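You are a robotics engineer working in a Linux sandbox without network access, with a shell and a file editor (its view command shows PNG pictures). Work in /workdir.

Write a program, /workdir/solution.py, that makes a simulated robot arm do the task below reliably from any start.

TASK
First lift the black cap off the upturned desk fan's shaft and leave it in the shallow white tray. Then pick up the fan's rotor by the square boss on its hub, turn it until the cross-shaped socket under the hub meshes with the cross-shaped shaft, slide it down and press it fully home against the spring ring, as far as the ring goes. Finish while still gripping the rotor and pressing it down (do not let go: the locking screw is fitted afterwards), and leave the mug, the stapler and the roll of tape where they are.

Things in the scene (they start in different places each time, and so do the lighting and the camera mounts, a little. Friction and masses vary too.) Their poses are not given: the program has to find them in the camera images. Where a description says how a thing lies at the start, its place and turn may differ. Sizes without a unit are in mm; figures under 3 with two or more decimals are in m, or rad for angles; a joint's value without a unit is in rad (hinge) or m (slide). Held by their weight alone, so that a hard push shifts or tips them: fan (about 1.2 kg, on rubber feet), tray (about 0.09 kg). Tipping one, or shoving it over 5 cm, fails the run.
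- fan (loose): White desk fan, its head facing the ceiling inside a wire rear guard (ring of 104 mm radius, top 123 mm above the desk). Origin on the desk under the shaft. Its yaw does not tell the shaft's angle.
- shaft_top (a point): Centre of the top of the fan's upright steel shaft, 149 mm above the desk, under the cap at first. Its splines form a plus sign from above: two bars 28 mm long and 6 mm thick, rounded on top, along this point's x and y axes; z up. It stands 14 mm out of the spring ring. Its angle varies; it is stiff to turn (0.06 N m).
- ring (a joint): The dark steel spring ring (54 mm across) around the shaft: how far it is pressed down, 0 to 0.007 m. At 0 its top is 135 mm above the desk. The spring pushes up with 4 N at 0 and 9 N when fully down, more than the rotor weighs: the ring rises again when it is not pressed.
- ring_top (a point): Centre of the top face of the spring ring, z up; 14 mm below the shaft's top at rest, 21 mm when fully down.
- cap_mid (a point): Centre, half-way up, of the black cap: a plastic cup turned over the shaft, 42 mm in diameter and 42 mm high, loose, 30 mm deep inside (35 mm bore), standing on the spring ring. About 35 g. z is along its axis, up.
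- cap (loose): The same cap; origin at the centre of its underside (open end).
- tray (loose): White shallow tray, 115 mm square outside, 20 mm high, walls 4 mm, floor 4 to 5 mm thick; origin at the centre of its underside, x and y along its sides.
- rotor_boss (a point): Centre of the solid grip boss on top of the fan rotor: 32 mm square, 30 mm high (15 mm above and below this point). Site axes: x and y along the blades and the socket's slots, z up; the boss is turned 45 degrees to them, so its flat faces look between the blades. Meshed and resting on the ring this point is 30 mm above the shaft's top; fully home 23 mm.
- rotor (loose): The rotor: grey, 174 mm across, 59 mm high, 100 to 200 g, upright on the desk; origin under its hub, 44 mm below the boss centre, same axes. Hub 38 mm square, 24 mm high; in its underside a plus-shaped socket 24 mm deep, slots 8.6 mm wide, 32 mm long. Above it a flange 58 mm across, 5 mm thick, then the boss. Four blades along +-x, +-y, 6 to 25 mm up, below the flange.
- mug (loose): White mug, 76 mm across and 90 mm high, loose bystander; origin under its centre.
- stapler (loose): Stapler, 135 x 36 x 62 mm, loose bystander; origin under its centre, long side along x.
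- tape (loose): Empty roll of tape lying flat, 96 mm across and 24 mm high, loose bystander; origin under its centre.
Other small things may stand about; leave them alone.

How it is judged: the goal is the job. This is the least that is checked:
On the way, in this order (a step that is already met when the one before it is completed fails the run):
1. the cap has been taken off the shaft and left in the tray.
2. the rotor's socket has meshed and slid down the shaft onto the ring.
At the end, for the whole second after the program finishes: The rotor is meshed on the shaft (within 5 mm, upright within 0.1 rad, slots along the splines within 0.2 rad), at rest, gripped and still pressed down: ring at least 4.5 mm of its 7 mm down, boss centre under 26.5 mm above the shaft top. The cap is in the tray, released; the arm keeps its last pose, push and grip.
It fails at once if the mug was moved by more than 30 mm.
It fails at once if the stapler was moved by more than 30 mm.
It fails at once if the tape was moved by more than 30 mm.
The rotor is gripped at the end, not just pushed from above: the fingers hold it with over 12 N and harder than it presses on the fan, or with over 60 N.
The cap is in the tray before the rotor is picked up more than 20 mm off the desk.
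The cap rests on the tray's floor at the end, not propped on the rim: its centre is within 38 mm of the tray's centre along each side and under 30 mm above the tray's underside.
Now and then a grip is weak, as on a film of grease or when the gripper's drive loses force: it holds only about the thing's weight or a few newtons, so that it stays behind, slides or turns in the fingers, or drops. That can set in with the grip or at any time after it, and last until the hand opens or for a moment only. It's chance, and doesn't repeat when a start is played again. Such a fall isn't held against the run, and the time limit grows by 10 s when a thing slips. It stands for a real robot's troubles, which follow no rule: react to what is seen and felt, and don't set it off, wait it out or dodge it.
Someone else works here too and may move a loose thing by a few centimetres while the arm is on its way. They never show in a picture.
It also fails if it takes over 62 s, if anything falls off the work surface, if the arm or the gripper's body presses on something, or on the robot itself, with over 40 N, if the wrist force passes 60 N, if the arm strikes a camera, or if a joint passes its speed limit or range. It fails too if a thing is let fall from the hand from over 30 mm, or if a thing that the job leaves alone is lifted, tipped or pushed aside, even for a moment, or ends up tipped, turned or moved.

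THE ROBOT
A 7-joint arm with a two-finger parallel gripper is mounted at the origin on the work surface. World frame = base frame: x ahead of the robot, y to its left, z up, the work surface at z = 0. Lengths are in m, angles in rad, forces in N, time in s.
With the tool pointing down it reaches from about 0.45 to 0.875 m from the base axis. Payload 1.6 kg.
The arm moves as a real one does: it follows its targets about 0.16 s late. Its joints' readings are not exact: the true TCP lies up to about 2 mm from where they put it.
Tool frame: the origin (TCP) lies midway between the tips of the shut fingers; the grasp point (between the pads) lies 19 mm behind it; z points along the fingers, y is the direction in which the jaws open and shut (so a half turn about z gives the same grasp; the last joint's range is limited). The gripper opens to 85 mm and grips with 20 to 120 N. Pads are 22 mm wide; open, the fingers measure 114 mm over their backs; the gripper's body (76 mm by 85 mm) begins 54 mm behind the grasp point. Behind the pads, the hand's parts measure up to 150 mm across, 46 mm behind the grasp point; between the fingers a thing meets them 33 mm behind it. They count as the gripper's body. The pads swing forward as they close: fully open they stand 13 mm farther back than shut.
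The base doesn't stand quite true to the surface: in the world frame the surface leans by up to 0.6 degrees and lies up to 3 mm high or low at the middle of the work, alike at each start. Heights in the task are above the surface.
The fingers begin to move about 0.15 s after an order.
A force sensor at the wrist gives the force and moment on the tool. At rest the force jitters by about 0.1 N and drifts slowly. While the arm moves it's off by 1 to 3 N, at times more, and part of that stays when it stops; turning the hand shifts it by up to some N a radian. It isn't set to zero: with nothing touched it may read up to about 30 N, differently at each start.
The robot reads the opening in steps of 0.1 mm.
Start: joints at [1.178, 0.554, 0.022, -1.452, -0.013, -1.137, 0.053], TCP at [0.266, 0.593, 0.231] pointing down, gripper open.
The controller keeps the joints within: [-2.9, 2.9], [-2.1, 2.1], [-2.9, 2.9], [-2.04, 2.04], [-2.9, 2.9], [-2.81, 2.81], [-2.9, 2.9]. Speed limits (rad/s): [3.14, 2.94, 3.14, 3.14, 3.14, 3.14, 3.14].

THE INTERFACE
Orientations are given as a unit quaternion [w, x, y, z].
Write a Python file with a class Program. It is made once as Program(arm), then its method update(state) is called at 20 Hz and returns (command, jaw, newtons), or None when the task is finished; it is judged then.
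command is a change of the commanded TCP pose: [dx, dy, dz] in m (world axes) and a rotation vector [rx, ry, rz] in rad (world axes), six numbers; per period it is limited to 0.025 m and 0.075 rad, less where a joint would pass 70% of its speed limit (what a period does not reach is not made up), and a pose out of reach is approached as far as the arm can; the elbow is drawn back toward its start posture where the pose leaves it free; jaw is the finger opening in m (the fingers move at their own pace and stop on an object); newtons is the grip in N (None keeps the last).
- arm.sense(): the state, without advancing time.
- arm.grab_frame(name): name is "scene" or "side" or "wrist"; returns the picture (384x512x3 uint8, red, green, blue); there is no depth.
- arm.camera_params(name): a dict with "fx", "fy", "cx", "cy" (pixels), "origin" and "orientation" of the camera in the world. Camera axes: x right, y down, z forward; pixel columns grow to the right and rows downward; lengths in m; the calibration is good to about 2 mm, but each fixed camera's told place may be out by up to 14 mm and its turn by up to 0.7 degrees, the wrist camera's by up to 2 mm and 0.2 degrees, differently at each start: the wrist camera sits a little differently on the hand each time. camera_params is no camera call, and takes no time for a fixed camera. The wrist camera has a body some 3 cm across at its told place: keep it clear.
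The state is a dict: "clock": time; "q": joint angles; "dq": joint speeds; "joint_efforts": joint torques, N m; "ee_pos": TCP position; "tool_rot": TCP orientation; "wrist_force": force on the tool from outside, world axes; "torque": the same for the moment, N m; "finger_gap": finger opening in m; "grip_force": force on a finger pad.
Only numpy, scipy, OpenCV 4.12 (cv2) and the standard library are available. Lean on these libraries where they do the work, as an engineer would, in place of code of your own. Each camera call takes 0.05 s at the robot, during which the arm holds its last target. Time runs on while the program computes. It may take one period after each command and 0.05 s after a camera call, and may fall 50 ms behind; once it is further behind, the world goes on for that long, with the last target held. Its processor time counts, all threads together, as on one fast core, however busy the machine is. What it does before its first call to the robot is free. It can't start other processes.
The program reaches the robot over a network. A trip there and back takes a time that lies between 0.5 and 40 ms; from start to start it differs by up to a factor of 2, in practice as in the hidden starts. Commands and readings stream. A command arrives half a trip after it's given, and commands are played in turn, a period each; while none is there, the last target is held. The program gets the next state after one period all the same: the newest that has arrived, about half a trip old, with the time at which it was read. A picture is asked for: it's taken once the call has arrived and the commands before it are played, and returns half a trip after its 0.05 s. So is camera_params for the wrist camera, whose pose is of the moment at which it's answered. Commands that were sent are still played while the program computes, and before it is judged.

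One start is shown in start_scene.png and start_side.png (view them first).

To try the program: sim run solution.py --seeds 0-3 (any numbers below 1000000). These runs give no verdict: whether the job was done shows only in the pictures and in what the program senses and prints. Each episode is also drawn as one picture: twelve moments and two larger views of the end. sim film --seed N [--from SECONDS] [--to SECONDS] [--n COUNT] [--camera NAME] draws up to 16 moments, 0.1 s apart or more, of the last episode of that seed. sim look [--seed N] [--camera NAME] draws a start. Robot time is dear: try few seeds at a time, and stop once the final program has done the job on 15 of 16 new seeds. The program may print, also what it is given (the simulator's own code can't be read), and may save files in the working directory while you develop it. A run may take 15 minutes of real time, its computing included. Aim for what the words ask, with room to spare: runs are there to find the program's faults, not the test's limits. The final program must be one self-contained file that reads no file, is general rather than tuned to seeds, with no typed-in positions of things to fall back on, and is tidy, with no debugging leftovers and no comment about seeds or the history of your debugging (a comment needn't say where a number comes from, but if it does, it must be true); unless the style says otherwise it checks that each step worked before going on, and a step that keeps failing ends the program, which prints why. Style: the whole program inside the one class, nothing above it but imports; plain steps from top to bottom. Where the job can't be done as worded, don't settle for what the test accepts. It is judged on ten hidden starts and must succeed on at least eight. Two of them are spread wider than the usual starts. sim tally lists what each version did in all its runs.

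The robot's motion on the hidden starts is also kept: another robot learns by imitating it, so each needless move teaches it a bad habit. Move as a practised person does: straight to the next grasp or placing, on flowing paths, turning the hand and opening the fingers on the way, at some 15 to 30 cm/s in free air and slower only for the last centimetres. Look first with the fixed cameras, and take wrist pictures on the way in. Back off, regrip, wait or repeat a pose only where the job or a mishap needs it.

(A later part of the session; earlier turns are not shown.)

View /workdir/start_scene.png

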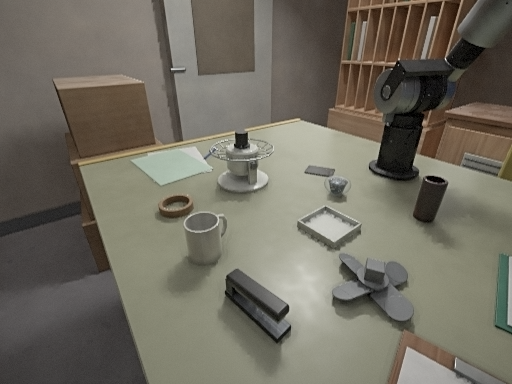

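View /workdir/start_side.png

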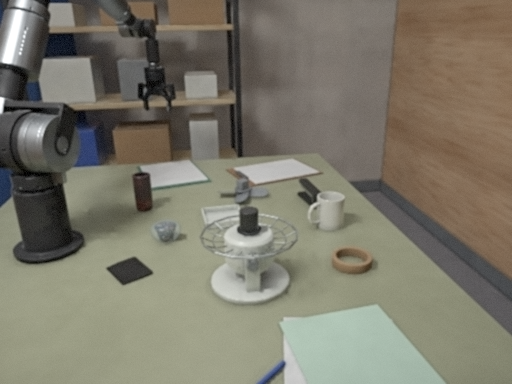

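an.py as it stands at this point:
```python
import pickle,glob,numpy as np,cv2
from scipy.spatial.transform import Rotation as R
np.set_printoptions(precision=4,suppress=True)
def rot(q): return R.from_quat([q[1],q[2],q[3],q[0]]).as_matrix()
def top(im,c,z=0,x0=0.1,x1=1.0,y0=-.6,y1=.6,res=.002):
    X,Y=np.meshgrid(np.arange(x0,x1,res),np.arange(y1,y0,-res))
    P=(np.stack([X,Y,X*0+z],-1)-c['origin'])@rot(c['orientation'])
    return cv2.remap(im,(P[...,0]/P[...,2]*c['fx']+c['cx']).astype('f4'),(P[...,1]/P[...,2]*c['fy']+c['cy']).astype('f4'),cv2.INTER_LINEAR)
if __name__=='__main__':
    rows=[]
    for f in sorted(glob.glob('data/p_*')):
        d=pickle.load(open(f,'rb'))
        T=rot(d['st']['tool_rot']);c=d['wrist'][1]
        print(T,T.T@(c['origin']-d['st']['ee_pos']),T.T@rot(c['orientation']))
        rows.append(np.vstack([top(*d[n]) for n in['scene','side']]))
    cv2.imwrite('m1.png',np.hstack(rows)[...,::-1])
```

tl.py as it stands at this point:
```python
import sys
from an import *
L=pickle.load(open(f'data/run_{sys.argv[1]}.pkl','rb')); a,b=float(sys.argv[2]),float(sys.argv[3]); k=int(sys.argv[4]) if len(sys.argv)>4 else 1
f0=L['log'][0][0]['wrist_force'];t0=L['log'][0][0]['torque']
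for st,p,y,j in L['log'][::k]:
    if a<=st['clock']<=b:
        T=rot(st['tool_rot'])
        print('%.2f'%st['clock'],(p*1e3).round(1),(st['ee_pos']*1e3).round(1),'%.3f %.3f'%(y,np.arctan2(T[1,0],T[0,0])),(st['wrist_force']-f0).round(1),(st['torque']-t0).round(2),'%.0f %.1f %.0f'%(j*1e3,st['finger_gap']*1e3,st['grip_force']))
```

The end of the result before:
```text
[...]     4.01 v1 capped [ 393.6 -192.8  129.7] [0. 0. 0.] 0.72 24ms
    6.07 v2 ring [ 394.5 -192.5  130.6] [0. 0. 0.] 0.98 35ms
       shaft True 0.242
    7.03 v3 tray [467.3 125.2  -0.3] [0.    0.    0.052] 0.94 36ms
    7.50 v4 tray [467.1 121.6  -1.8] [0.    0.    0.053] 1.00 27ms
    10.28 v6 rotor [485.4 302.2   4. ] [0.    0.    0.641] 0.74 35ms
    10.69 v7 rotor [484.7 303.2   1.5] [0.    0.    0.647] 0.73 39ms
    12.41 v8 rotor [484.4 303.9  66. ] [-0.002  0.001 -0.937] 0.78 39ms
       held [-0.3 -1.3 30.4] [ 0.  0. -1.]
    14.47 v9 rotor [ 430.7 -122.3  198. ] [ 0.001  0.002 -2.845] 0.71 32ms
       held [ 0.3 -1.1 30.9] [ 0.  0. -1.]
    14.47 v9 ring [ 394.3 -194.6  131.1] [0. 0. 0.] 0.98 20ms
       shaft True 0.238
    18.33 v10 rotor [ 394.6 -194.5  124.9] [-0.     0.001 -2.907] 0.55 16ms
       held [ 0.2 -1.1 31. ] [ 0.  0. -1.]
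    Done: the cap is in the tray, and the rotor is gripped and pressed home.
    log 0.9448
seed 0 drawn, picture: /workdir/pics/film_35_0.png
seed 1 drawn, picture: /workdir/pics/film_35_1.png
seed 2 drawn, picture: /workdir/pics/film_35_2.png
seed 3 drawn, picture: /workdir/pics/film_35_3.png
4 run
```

```bash
cd /workdir; cat > pk.py <<'E'
import sys
from an import *
for k in sys.argv[1:]:
    L=pickle.load(open(f'data/run_{k}.pkl','rb')); F=np.array([l[0]['wrist_force'] for l in L['log']]); t=[l[0]['clock'] for l in L['log']]
    n=np.linalg.norm(F-F[0],axis=1); print(k,[(round(t[i],1),int(n[i])) for i in range(1,len(n)-1) if n[i]>7 and n[i]==n[max(0,i-8):i+9].max()])
E
python3 pk.py 0.9262 0.9325 0.9430 0.9448; python3 tl.py 0.9262 13.2 17; python3 tl.py 0.9448 15 19 2; python3 tl.py 0.9262 5.5 7.5; python3 tl.py 0.9262 9.7 10.9
```

View /workdir/pics/film_35_3.png

```text
0.9262 [(6.8, 41), (15.9, 22)]
0.9325 [(8.8, 49), (12.3, 27), (18.1, 28)]
0.9430 [(6.8, 34), (10.1, 21), (15.1, 25)]
0.9448 [(8.7, 44), (11.8, 15), (17.2, 29)]
13.24 [477.2 265.8 233.8] [479.2 241.2 235.2] 1.047 1.035 [ 0.1  0.7 -2.2] [0.04 0.01 0.  ] 0 30.9 79
13.36 [479.1 270.6 230.5] [477.4 255.  235.5] 1.048 1.043 [ 0.8  0.6 -1.8] [0.07 0.02 0.  ] 0 30.9 79
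13.41 [481.4 275.4 226.7] [477.  258.4 235.3] 1.048 1.045 [ 0.4  0.2 -1.7] [-0.01  0.02  0.  ] 0 30.9 79
13.46 [483.6 280.2 223. ] [477.1 261.8 234.8] 1.049 1.046 [-0.1  0.2 -0.3] [-0.02  0.02  0.  ] 0 30.9 79
13.51 [485.9 285.  219.2] [477.8 265.9 233.4] 1.050 1.047 [-0.5  0.4 -1.3] [-0.03  0.05  0.  ] 0 30.9 79
13.56 [488.1 289.8 215.4] [479.4 270.4 231. ] 1.050 1.048 [-0.4  0.1 -1.4] [-0.01  0.01  0.01] 0 30.9 79
13.61 [490.4 294.5 211.7] [481.4 275.  227.5] 1.051 1.049 [-0.1  0.2 -1.9] [-0.    0.01  0.  ] 0 30.9 79
13.66 [492.6 299.3 207.9] [483.6 279.6 223.5] 1.051 1.049 [-0.1 -0.3 -1.6] [-0.01  0.    0.  ] 0 30.9 79
13.71 [494.9 304.1 204.1] [485.7 284.2 219.4] 1.052 1.049 [-0.6 -0.1 -1.9] [-0.   -0.01  0.  ] 0 30.9 79
13.76 [497.1 308.9 200.3] [487.9 288.9 215.3] 1.052 1.050 [ 0.2 -0.3 -1.5] [ 0. -0.  0.] 0 30.9 79
13.81 [499.  312.9 197.2] [490.1 293.8 211.4] 1.052 1.051 [-0.7 -0.7 -1.3] [0. 0. 0.] 0 30.9 79
13.86 [500.5 316.1 194.7] [492.4 298.6 207.7] 1.052 1.051 [-0.6  0.2 -1.7] [ 0.01 -0.    0.  ] 0 30.9 79
13.91 [501.6 318.4 192.9] [494.6 303.4 204. ] 1.053 1.052 [-0.3 -0.6 -1.5] [ 0.01 -0.01  0.01] 0 30.9 79
13.96 [502.  319.2 192.2] [496.6 307.8 200.6] 1.053 1.052 [-1.2 -0.1 -0.7] [ 0.03 -0.01  0.  ] 0 30.9 79
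14.01 [502.2 319.7 191.8] [498.3 311.7 197.5] 1.053 1.053 [ 0.   0.1 -1.1] [ 0.03 -0.02  0.01] 0 30.9 79
14.06 [502.2 319.7 190.8] [499.6 314.8 194.9] 1.053 1.053 [ 0.3  1.3 -1.6] [ 0.05 -0.02  0.  ] 0 30.9 79
14.11 [502.2 319.7 189.8] [500.6 316.8 193.2] 1.053 1.053 [ 0.3  0.5 -1.4] [ 0.04 -0.02  0.  ] 0 30.9 79
14.16 [502.2 319.7 188.8] [501.3 318.  192.1] 1.053 1.054 [ 0.2  0.8 -1.7] [ 0.03 -0.01 -0.  ] 0 30.9 79
14.21 [502.2 319.7 187.8] [502.  318.6 191.5] 1.053 1.054 [ 0.4  0.2 -1.5] [ 0.02 -0.01  0.  ] 0 30.9 79
14.26 [502.2 319.7 186.8] [502.4 318.8 191.1] 1.053 1.053 [ 0.3 -0.2 -1.7] [ 0.   -0.01  0.01] 0 30.9 79
14.31 [502.2 319.7 185.7] [502.5 319.  190.4] 1.053 1.053 [-0.   0.2 -1.4] [0.   0.01 0.01] 0 30.9 79
14.36 [502.2 319.7 184.6] [502.6 319.2 189.7] 1.053 1.053 [ 0.1 -0.1 -1.6] [-0.  0. -0.] 0 30.9 79
14.41 [502.2 319.7 183.5] [502.8 319.4 188.9] 1.053 1.053 [ 0.5 -0.2 -1.5] [-0.  0.  0.] 0 30.9 79
14.46 [502.2 319.7 182.4] [503.  319.7 188. ] 1.053 1.053 [ 0.2 -0.2 -1.7] [-0.01 -0.    0.  ] 0 30.9 79
14.51 [502.2 319.7 181.3] [503.2 319.9 186.9] 1.053 1.053 [ 0.2  0.1 -1. ] [-0.01  0.    0.  ] 0 30.9 79
14.56 [502.2 319.7 180.2] [503.2 320.  185.8] 1.053 1.053 [ 0.4 -0.  -1.5] [-0.01 -0.    0.  ] 0 30.9 79
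14.61 [502.2 319.7 179.1] [503.1 320.  184.5] 1.053 1.053 [ 0.3 -0.3 -1.4] [-0.01 -0.   -0.  ] 0 30.9 79
14.66 [502.2 319.7 178. ] [502.9 319.9 183.2] 1.053 1.053 [-0.2 -0.1 -1.7] [ 0. -0. -0.] 0 30.9 79
14.71 [502.2 319.7 176.9] [502.7 319.8 181.9] 1.053 1.053 [ 0.1  0.  -1.6] [-0.  0.  0.] 0 30.9 79
14.76 [502.2 319.7 175.8] [502.6 319.8 180.7] 1.053 1.053 [ 0.1  0.1 -1.5] [-0. -0.  0.] 0 30.9 79
14.81 [502.2 319.7 174.7] [502.5 319.8 179.5] 1.053 1.053 [ 0.5  0.  -0.9] [-0.1  -0.03  0.  ] 0 30.9 79
14.86 [502.2 319.7 173.6] [502.5 319.6 178.4] 1.053 1.053 [-0.  -0.7 -1.8] [-0.11 -0.03  0.  ] 0 30.9 79
14.91 [502.2 319.7 172.5] [502.5 319.6 177.2] 1.053 1.053 [-0.  -0.8 -1.9] [-0.12 -0.03  0.  ] 0 30.9 79
14.96 [502.2 319.7 171.4] [502.5 319.5 176.1] 1.053 1.053 [ 0.1 -0.5 -1.2] [-0.12 -0.04  0.01] 0 30.9 79
15.01 [502.2 319.7 169.9] [502.4 319.6 175. ] 1.053 1.053 [ 0.  -0.9 -1.7] [-0.14 -0.03  0.01] 0 30.9 79
15.06 [502.2 319.7 168.4] [502.4 319.6 173.9] 1.053 1.053 [ 0.2 -0.5 -1.1] [-0.15 -0.04  0.01] 0 30.9 79
15.11 [502.2 319.7 166.9] [502.4 319.6 172.7] 1.053 1.053 [ 0.2 -0.4 -1.1] [-0.17 -0.04  0.  ] 0 30.9 79
15.16 [502.2 319.7 165.4] [502.4 319.6 171.5] 1.053 1.053 [-0.1 -0.5 -1.5] [-0.18 -0.05  0.01] 0 30.9 79
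15.21 [502.2 319.7 164.8] [502.4 319.6 170.1] 1.053 1.053 [ 0.2 -1.  -1.2] [-0.18 -0.05  0.  ] 0 30.9 79
15.26 [502.2 319.7 164.2] [502.4 319.6 168.7] 1.053 1.053 [ 0.3 -0.9 -1.6] [-0.19 -0.05  0.01] 0 30.9 79
15.31 [502.2 319.7 163.6] [502.4 319.6 167.3] 1.053 1.053 [-0.6 -1.1  2.5] [-0.17  0.04  0.01] 0 30.9 80
15.36 [502.2 319.7 163. ] [502.5 319.6 166.4] 1.053 1.053 [-0.1 -1.6  3.1] [-0.23  0.04  0.01] 0 30.9 80
15.41 [502.2 319.7 162.4] [502.6 319.7 165.7] 1.053 1.053 [-0.3 -1.7  4.2] [-0.24  0.05  0.01] 0 30.9 80
15.46 [502.2 319.7 161.8] [502.6 319.7 165. ] 1.053 1.053 [-0.3 -1.2  4.5] [-0.25  0.06  0.01] 0 30.9 80
15.51 [502.2 319.7 161.2] [502.7 319.7 164.4] 1.053 1.053 [-0.6 -1.7  4.8] [-0.26  0.07  0.01] 0 30.9 80
15.56 [502.2 319.7 160.6] [502.6 319.7 163.8] 1.053 1.053 [-0.5 -2.1  5.2] [-0.27  0.06  0.02] 0 30.9 80
15.61 [502.2 319.7 160. ] [502.6 319.7 163.2] 1.053 1.053 [-0.2 -1.8  5.6] [-0.26  0.06  0.01] 0 30.9 80
15.66 [502.2 319.7 159.4] [502.6 319.7 162.6] 1.053 1.053 [-0.  -1.8  5.8] [-0.27  0.08  0.02] 0 30.9 80
15.71 [502.2 319.7 158.8] [502.6 319.7 162. ] 1.053 1.053 [-0.3 -1.5  6.8] [-0.26  0.1   0.02] 0 30.9 80
15.76 [502.2 319.6 158.2] [502.7 319.7 161.5] 1.053 1.053 [-0.3 -1.6  6.8] [-0.26  0.12  0.01] 0 30.9 80
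15.81 [502.2 319.6 157.6] [502.7 319.7 160.9] 1.053 1.053 [-0.9 -1.6  7.3] [-0.26  0.14  0.02] 0 30.9 80
15.86 [502.1 319.6 158.6] [502.7 319.7 160.6] 1.053 1.053 [-2.4 -1.7 16.9] [-0.26  0.42  0.02] 0 30.9 82
15.91 [502.1 319.6 158.7] [502.7 319.7 160.5] 1.053 1.053 [-3.6 -1.6 22.3] [-0.26  0.61  0.  ] 0 30.9 82
15.96 [502.  319.5 158.9] [502.7 319.7 160.5] 1.053 1.053 [-3.4 -1.8 20.7] [-0.27  0.57 -0.  ] 0 30.9 82
16.01 [501.9 319.5 159. ] [502.7 319.7 160.5] 1.053 1.053 [-2.9 -1.6 19.2] [-0.24  0.47 -0.  ] 0 30.9 82
16.06 [501.9 319.5 159. ] [502.6 319.7 160.6] 1.053 1.053 [-2.1 -1.5 17.4] [-0.21  0.35 -0.  ] 0 30.9 82
16.11 [501.9 319.5 159. ] [502.6 319.7 160.6] 1.053 1.053 [-1.7 -1.3 16.1] [-0.18  0.23 -0.  ] 0 30.9 82
16.16 [501.9 319.5 159.1] [502.6 319.7 160.6] 1.053 1.053 [-1.4 -1.  15.6] [-0.16  0.19  0.  ] 0 30.9 82
16.21 [501.9 319.5 159.1] [502.6 319.7 160.6] 1.053 1.053 [-1.3 -1.1 15.1] [-0.13  0.13 -0.  ] 0 30.9 82
16.26 [501.9 319.5 159.1] [502.6 319.7 160.6] 1.053 1.053 [-1.  -0.9 14.8] [-0.12  0.11 -0.  ] 0 30.9 82
16.31 [501.9 319.5 159.1] [502.6 319.7 160.6] 1.053 1.053 [-1.  -1.  14.6] [-0.11  0.08  0.  ] 0 30.9 82
16.36 [501.9 319.5 159.1] [502.6 319.7 160.6] 1.053 1.053 [-0.8 -0.8 14.5] [-0.11  0.07 -0.  ] 0 30.9 82
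16.41 [501.9 319.5 159.1] [502.6 319.7 160.6] 1.053 1.053 [-1.  -0.9 14.5] [-0.11  0.08 -0.  ] 0 30.9 82
15.03 [ 395.3 -190.5  189.5] [ 404.3 -173.9  202.3] -2.116 -2.111 [-1.3 -1.6 -2.2] [-0.01  0.01  0.03] 0 30.8 79
15.12 [ 393.8 -193.3  187.3] [ 399.4 -182.8  195.5] -2.117 -2.115 [-0.2 -0.6 -1.2] [-0.02  0.02  0.03] 0 30.8 79
15.22 [ 393.5 -193.8  186. ] [ 395.7 -189.5  190.4] -2.118 -2.118 [-1.6 -1.2 -1.9] [-0.04  0.04  0.02] 0 30.8 79
15.32 [ 393.5 -193.8  184. ] [ 394.1 -192.7  187.9] -2.118 -2.119 [-1.  -0.8 -1.6] [-0.03  0.02  0.03] 0 30.8 79
15.43 [ 393.5 -193.8  182. ] [ 393.9 -193.5  186.3] -2.118 -2.118 [-0.6 -0.5 -1.4] [-0.02  0.01  0.02] 0 30.8 79
15.53 [ 393.5 -193.8  179.8] [ 393.9 -193.5  184.4] -2.118 -2.117 [-0.3 -0.6 -1.6] [-0.    0.01  0.03] 0 30.8 79
15.62 [ 393.5 -193.8  177.6] [ 393.9 -193.4  182.2] -2.118 -2.117 [-0.2 -0.5 -1.2] [-0.01  0.02  0.03] 0 30.8 79
15.72 [ 393.5 -193.8  175.4] [ 393.8 -193.5  180. ] -2.118 -2.117 [-0.3 -0.8 -1.5] [-0.01  0.    0.03] 0 30.8 79
15.82 [ 393.5 -193.8  173.2] [ 393.7 -193.6  177.8] -2.118 -2.117 [-0.7 -0.8 -1.8] [-0.01  0.02  0.03] 0 30.8 79
15.93 [ 393.5 -193.8  171. ] [ 393.7 -193.7  175.5] -2.118 -2.118 [-0.6 -1.  -1.6] [-0.01  0.01  0.03] 0 30.8 79
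16.02 [ 393.5 -193.8  168.8] [ 393.6 -193.7  173.3] -2.118 -2.118 [-0.9 -1.1 -1.8] [0.   0.01 0.02] 0 30.8 79
16.12 [ 393.5 -193.8  166.6] [ 393.6 -193.8  171.1] -2.118 -2.118 [-0.9 -0.9 -1.8] [-0.01  0.01  0.03] 0 30.8 79
16.23 [ 393.5 -193.8  163.6] [ 393.6 -193.8  168.9] -2.118 -2.118 [-0.4 -0.9 -1.1] [-0.    0.02  0.02] 0 30.8 79
16.32 [ 393.5 -193.8  160.6] [ 393.6 -193.8  166.6] -2.118 -2.118 [-0.7 -0.9 -1.5] [-0.01  0.01  0.03] 0 30.8 79
16.43 [ 393.5 -193.8  159.4] [ 393.6 -193.8  163.7] -2.118 -2.118 [-1.4 -0.9 -1.5] [-0.01  0.01  0.03] 0 30.8 79
16.52 [ 393.5 -193.8  158.2] [ 393.7 -193.8  161.4] -2.118 -2.118 [-1.3 -0.3  3.2] [0.21 0.13 0.03] 0 30.8 80
16.62 [ 393.5 -193.8  157. ] [ 393.7 -193.8  159.9] -2.118 -2.118 [-1.4  0.5  4.7] [0.3  0.18 0.03] 0 30.8 80
16.73 [ 393.5 -193.8  155.8] [ 393.6 -193.8  158.6] -2.118 -2.118 [-1.4  0.1  5.5] [0.32 0.22 0.03] 0 30.8 80
16.82 [ 393.5 -193.8  154.6] [ 393.7 -193.8  157.5] -2.118 -2.118 [-1.5  0.4  5.7] [0.36 0.25 0.04] 0 30.8 80
16.93 [ 393.5 -193.7  153.4] [ 393.7 -193.8  156.3] -2.118 -2.118 [-1.8  1.1  7.2] [0.4  0.28 0.03] 0 30.8 80
17.02 [ 393.4 -193.7  154.1] [ 393.7 -194.   155.7] -2.118 -2.118 [-2.7  2.9 26. ] [1.12 0.63 0.03] 0 30.8 83
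17.12 [ 393.3 -193.5  154.7] [ 393.7 -194.   155.7] -2.118 -2.118 [-3.3  3.2 29.1] [1.24 0.77 0.04] 0 30.8 83
17.23 [ 393.2 -193.3  155.2] [ 393.7 -194.   155.7] -2.118 -2.118 [-3.4  3.4 29.2] [1.24 0.78 0.03] 0 30.8 83
17.32 [ 393.1 -193.2  155.8] [ 393.7 -194.   155.7] -2.118 -2.118 [-3.2  3.2 28.6] [1.23 0.78 0.04] 0 30.8 83
17.43 [ 393.  -193.   156.2] [ 393.7 -193.9  155.8] -2.118 -2.119 [-3.2  2.6 20.8] [1.01 0.68 0.06] 0 30.8 82
17.52 [ 392.9 -193.   156.2] [ 393.7 -193.8  155.9] -2.118 -2.119 [-3.5  0.3 15.6] [0.44 0.73 0.07] 0 30.8 81
17.62 [ 392.9 -193.   156.2] [ 393.7 -193.8  155.9] -2.118 -2.119 [-2.2 -0.6 12. ] [0.2  0.43 0.07] 0 30.8 81
17.73 [ 392.9 -193.   156. ] [ 393.6 -193.8  156. ] -2.118 -2.119 [-1.5 -0.9 11.1] [0.1  0.3  0.07] 0 30.8 81
17.82 [ 392.9 -193.   155.9] [ 393.6 -193.8  155.9] -2.118 -2.119 [-1.5 -0.9 11. ] [0.09 0.27 0.06] 0 30.8 81
17.93 [ 392.9 -193.   155.8] [ 393.6 -193.8  155.9] -2.118 -2.119 [-1.4 -0.6 11.9] [0.16 0.29 0.07] 0 30.8 81
18.02 [ 392.9 -193.   155.7] [ 393.6 -193.8  155.9] -2.118 -2.119 [-1.5 -0.5 12.6] [0.21 0.31 0.07] 0 30.8 81
18.12 [ 392.9 -193.   155.6] [ 393.6 -193.8  155.9] -2.118 -2.119 [-1.6 -0.3 13.1] [0.25 0.32 0.07] 0 30.8 81
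18.23 [ 392.9 -193.   155.6] [ 393.6 -193.8  155.9] -2.118 -2.119 [-1.5 -0.2 13.6] [0.29 0.33 0.07] 0 30.8 81
5.53 [509.4   5.4  66.9] [507.6   5.9  84.6] 1.173 1.173 [-0.2 -0.4 -0.4] [-0.01 -0.    0.  ] 0 41.6 23
5.58 [509.6   5.2  61.9] [507.9   5.5  79.7] 1.173 1.173 [-0.6  0.  -0.2] [-0.  0. -0.] 0 41.6 23
5.62 [509.7   5.1  56.9] [508.6   5.3  75.9] 1.173 1.173 [-0.5  0.3 -0.2] [-0. -0.  0.] 0 41.6 23
5.67 [509.9   4.9  51.9] [509.5   5.3  72.3] 1.173 1.173 [0.5 0.1 0.4] [ 0. -0.  0.] 0 41.6 23
5.72 [510.    4.8  46.9] [510.    5.3  68.2] 1.173 1.173 [ 0.7 -0.6  0.6] [ 0.01 -0.01  0.  ] 0 41.6 23
5.78 [510.1   4.6  41.9] [510.3   5.3  63.6] 1.173 1.173 [ 0.  -0.6  0.1] [ 0.01  0.   -0.  ] 0 41.6 23
5.83 [510.3   4.5  36.9] [510.3   5.2  58.5] 1.173 1.173 [ 0.2 -0.6  0.1] [ 0.01  0.01 -0.  ] 0 41.6 23
5.88 [510.4   4.4  31.9] [510.3   5.1  53.3] 1.173 1.174 [ 0.3 -0.5  0.4] [ 0.01 -0.01  0.  ] 0 41.6 23
5.92 [510.6   4.2  26.9] [510.4   4.9  48. ] 1.173 1.173 [0.6 0.  0.9] [0.01 0.   0.  ] 0 41.6 23
5.97 [510.7   4.1  23. ] [510.4   4.7  42.8] 1.173 1.173 [ 0.3 -0.4  0.2] [ 0.01  0.01 -0.  ] 0 41.6 23
6.03 [510.8   4.   20.7] [510.5   4.6  37.7] 1.173 1.173 [-0.1  0.5  0.4] [ 0.01  0.01 -0.  ] 0 41.6 23
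6.08 [510.8   4.   19.8] [510.5   4.4  32.7] 1.173 1.173 [-0.1  0.8 -0.2] [ 0.01 -0.   -0.  ] 0 41.6 23
6.12 [510.8   4.   19.3] [510.5   4.3  28.1] 1.173 1.173 [-0.2  0.4 -0.5] [ 0.01 -0.    0.01] 0 41.6 23
6.17 [510.8   4.   18.3] [510.3   4.1  24.4] 1.173 1.173 [-0.5 -0.1  0.1] [0. 0. 0.] 0 41.6 23
6.22 [510.8   4.   17.3] [510.2   4.   21.8] 1.173 1.173 [-0.5 -0.6 -0.6] [0.   0.01 0.  ] 0 41.6 23
6.28 [510.8   4.   16.3] [510.3   3.9  20.3] 1.173 1.173 [-0.6  0.  -0.6] [0.01 0.   0.01] 0 41.6 23
6.33 [510.8   4.   15.3] [510.6   3.9  19.4] 1.173 1.173 [-0.4 -0.1  0.1] [ 0.01  0.   -0.  ] 0 41.6 23
6.38 [510.8   4.   14.3] [511.    3.9  18.7] 1.173 1.173 [ 0.2  0.1 -0.4] [ 0.01 -0.01  0.01] 0 41.6 23
6.42 [510.8   4.   13.3] [511.2   4.   17.9] 1.173 1.173 [-0.4  0.  -0.6] [ 0.01  0.01 -0.  ] 0 41.6 23
6.47 [510.8   4.   12.3] [511.2   4.   17. ] 1.173 1.173 [-0.4  0.2 -0. ] [0.01 0.   0.01] 0 41.6 23
6.53 [510.8   4.   11.3] [511.2   4.   16. ] 1.173 1.173 [-0.4 -0.3 -0.3] [0.01 0.01 0.  ] 0 41.6 23
6.58 [510.8   4.   10.3] [511.2   4.   14.9] 1.173 1.173 [-0.5 -0.1 -0.3] [0.01 0.   0.  ] 0 41.6 23
6.62 [510.8   4.    9.3] [511.1   4.   13.8] 1.173 1.173 [-0.4  0.1 -0.2] [0.01 0.   0.01] 0 41.6 23
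6.67 [510.8   4.    8.3] [511.    4.   12.7] 1.173 1.173 [-0.   0.1 -0.1] [ 0.01  0.01 -0.  ] 0 41.6 23
6.72 [510.8   4.    7.3] [511.    4.   11.6] 1.173 1.173 [ 0.2  0.1 -0.1] [0.01 0.01 0.01] 0 41.6 23
6.78 [510.8   4.    6.3] [510.9   4.   10.5] 1.173 1.173 [-0.3 -0.  -0.4] [0.01 0.01 0.  ] 0 41.6 23
6.83 [510.8   4.   10.1] [511.    3.9  10.1] 1.173 1.173 [-5.3  3.4 41.3] [0.79 1.07 0.01] 0 41.6 27
6.88 [510.8   4.   10.1] [511.    3.9  10.1] 1.173 1.174 [-6.7  3.1 40.8] [ 0.74  1.28 -0.  ] 60 41.6 27
6.92 [510.8   4.   10.1] [511.    3.9  10.1] 1.173 1.173 [-6.6  2.7 40.6] [0.63 1.25 0.01] 60 41.6 27
6.97 [510.8   4.   10.1] [511.    4.   10.2] 1.173 1.173 [-5.4  1.8 28.7] [0.45 1.04 0.01] 60 41.6 26
7.03 [510.8   4.   10.1] [511.    4.   10.3] 1.173 1.173 [-4.6  1.2 20.1] [0.33 0.9  0.  ] 60 41.6 25
7.08 [510.8   4.   12.4] [511.2   4.   10.1] 1.173 1.173 [-0.4  0.   0.5] [-0.    0.03  0.  ] 60 46.3 0
7.12 [510.8   4.   16.9] [511.2   3.9  10.1] 1.173 1.173 [-0.1  0.1  0.3] [ 0.01 -0.01  0.  ] 60 53.5 0
7.17 [510.8   4.   23.6] [511.2   3.9  10.1] 1.173 1.173 [-0.1  0.3  0.1] [ 0.01 -0.01  0.  ] 60 59.5 0
7.22 [510.8   4.   32.6] [510.6   4.   10.5] 1.173 1.173 [ 0.1  0.4 -0.5] [ 0.01 -0.01 -0.  ] 60 60.0 0
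7.28 [510.8   4.   43.9] [509.5   4.2  12.2] 1.173 1.172 [-0.1  0.  -1.3] [ 0.01 -0.01 -0.  ] 60 60.0 0
7.33 [510.8   4.   57.4] [508.5   4.3  16.1] 1.173 1.171 [ 0.4  0.5 -1.1] [0.01 0.01 0.  ] 60 60.0 0
7.38 [510.8   4.   70.5] [508.3   4.   22.8] 1.173 1.171 [ 0.2  0.3 -1.1] [ 0.    0.01 -0.  ] 60 60.0 0
7.42 [510.8   4.   82.6] [508.7   3.7  31.9] 1.173 1.171 [-1.   0.8 -0.4] [ 0. -0.  0.] 60 60.0 0
7.47 [510.8   4.   93.6] [509.2   3.7  42.9] 1.173 1.171 [-0.7  0.9 -0.4] [ 0. -0. -0.] 60 60.0 0
9.72 [ 550.2 -249.6   31.7] [ 549.6 -249.4   55.4] -0.069 -0.067 [ 1.5 -1.8 -0.8] [-0.08  0.01  0.01] 62 62.0 0
9.78 [ 550.4 -249.6   28.5] [ 549.7 -249.5   48.9] -0.069 -0.068 [ 1.9 -1.5 -0.2] [-0.08  0.01  0.02] 62 62.0 0
9.82 [ 550.4 -249.6   27.2] [ 549.8 -249.5   42.7] -0.070 -0.069 [ 2.4 -1.6 -0.3] [-0.08  0.01  0.02] 62 62.0 0
9.88 [ 550.5 -249.6   26.5] [ 549.8 -249.4   37.3] -0.070 -0.069 [ 1.4 -1.6 -0.2] [-0.08  0.01  0.02] 62 62.0 0
9.93 [ 550.5 -249.6   26.5] [ 549.8 -249.4   32.9] -0.070 -0.069 [ 1.7 -1.4 -0.9] [-0.08  0.    0.02] 62 62.0 0
9.97 [ 550.5 -249.6   26.5] [ 549.8 -249.4   29.8] -0.070 -0.070 [ 0.8 -1.5 -0.6] [-0.08  0.02  0.02] 0 62.0 0
10.03 [ 550.5 -249.6   26.5] [ 549.9 -249.4   28. ] -0.070 -0.070 [ 1.6 -1.2 -1.1] [-0.08  0.02  0.02] 0 62.0 0
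10.07 [ 550.5 -249.6   26.5] [ 550.1 -249.5   27.2] -0.070 -0.070 [ 1.7 -1.4  0.1] [-0.07  0.01  0.03] 0 62.0 0
10.12 [ 550.5 -249.6   26.5] [ 550.2 -249.6   26.6] -0.070 -0.070 [ 2.  -1.5 -0.2] [-0.08  0.01  0.02] 0 62.0 0
10.18 [ 550.5 -249.6   26.5] [ 550.3 -249.6   26.2] -0.070 -0.070 [ 1.9 -1.5 -0.1] [-0.08  0.01  0.01] 0 57.3 0
10.22 [ 550.5 -249.6   26.5] [ 550.3 -249.6   26.1] -0.070 -0.070 [ 1.7 -1.6  0. ] [-0.08  0.01  0.01] 0 50.1 0
10.28 [ 550.5 -249.6   26.5] [ 550.4 -249.6   26.2] -0.070 -0.070 [ 1.7 -1.9  0. ] [-0.08  0.01  0.02] 0 42.6 0
10.32 [ 550.5 -249.6   26.5] [ 550.5 -249.6   26.3] -0.070 -0.070 [ 1.9 -1.8  0.1] [-0.08  0.01  0.02] 0 35.1 0
10.38 [ 550.5 -249.6   26.5] [ 550.9 -249.8   26.7] -0.070 -0.070 [ 2.7 -1.6  4.8] [ 0.06 -0.06  0.02] 0 30.9 80
10.43 [ 550.5 -249.6   28.8] [ 550.8 -249.7   26.9] -0.070 -0.070 [ 1.8 -1.6 -1.7] [-0.06  0.03  0.02] 0 30.9 79
10.47 [ 550.5 -249.6   33.3] [ 550.7 -249.6   26.8] -0.070 -0.070 [ 2.  -1.7  3.5] [ 0.06 -0.02  0.02] 0 30.9 80
10.53 [ 550.5 -249.6   40. ] [ 550.6 -249.6   26.8] -0.070 -0.070 [ 1.7 -1.7 -1.7] [-0.07  0.02  0.02] 0 30.9 79
10.57 [ 550.5 -249.6   49. ] [ 550.5 -249.5   27.4] -0.070 -0.070 [ 1.9 -2.  -2. ] [-0.08 -0.01  0.01] 0 30.9 79
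10.62 [ 550.5 -249.6   60.3] [ 550.1 -249.3   29.5] -0.070 -0.070 [ 2.6 -2.3 -2.4] [-0.08 -0.01  0.02] 0 30.9 79
10.68 [ 550.5 -249.6   73.8] [ 549.3 -249.1   33.5] -0.070 -0.070 [ 2.3 -2.3 -1.5] [-0.08 -0.    0.02] 0 30.9 79
10.72 [ 550.5 -249.6   87.8] [ 548.6 -248.8   39.8] -0.070 -0.070 [ 2.3 -2.2 -2.5] [-0.07  0.04  0.02] 0 30.9 79
10.78 [ 550.5 -249.6  101.8] [ 548.6 -248.8   48.7] -0.070 -0.070 [ 0.4 -3.  -2. ] [-0.08  0.03  0.02] 0 30.9 79
10.82 [ 550.5 -249.6  115.8] [ 549.1 -248.9   59.8] -0.070 -0.070 [ 1.5 -3.5 -2.9] [-0.08  0.01  0.02] 0 30.9 79
10.88 [ 550.5 -249.6  129.8] [ 549.6 -249.    72.3] -0.070 -0.070 [ 1.4 -2.7 -2.3] [-0.06  0.01  0.01] 0 30.9 79
```

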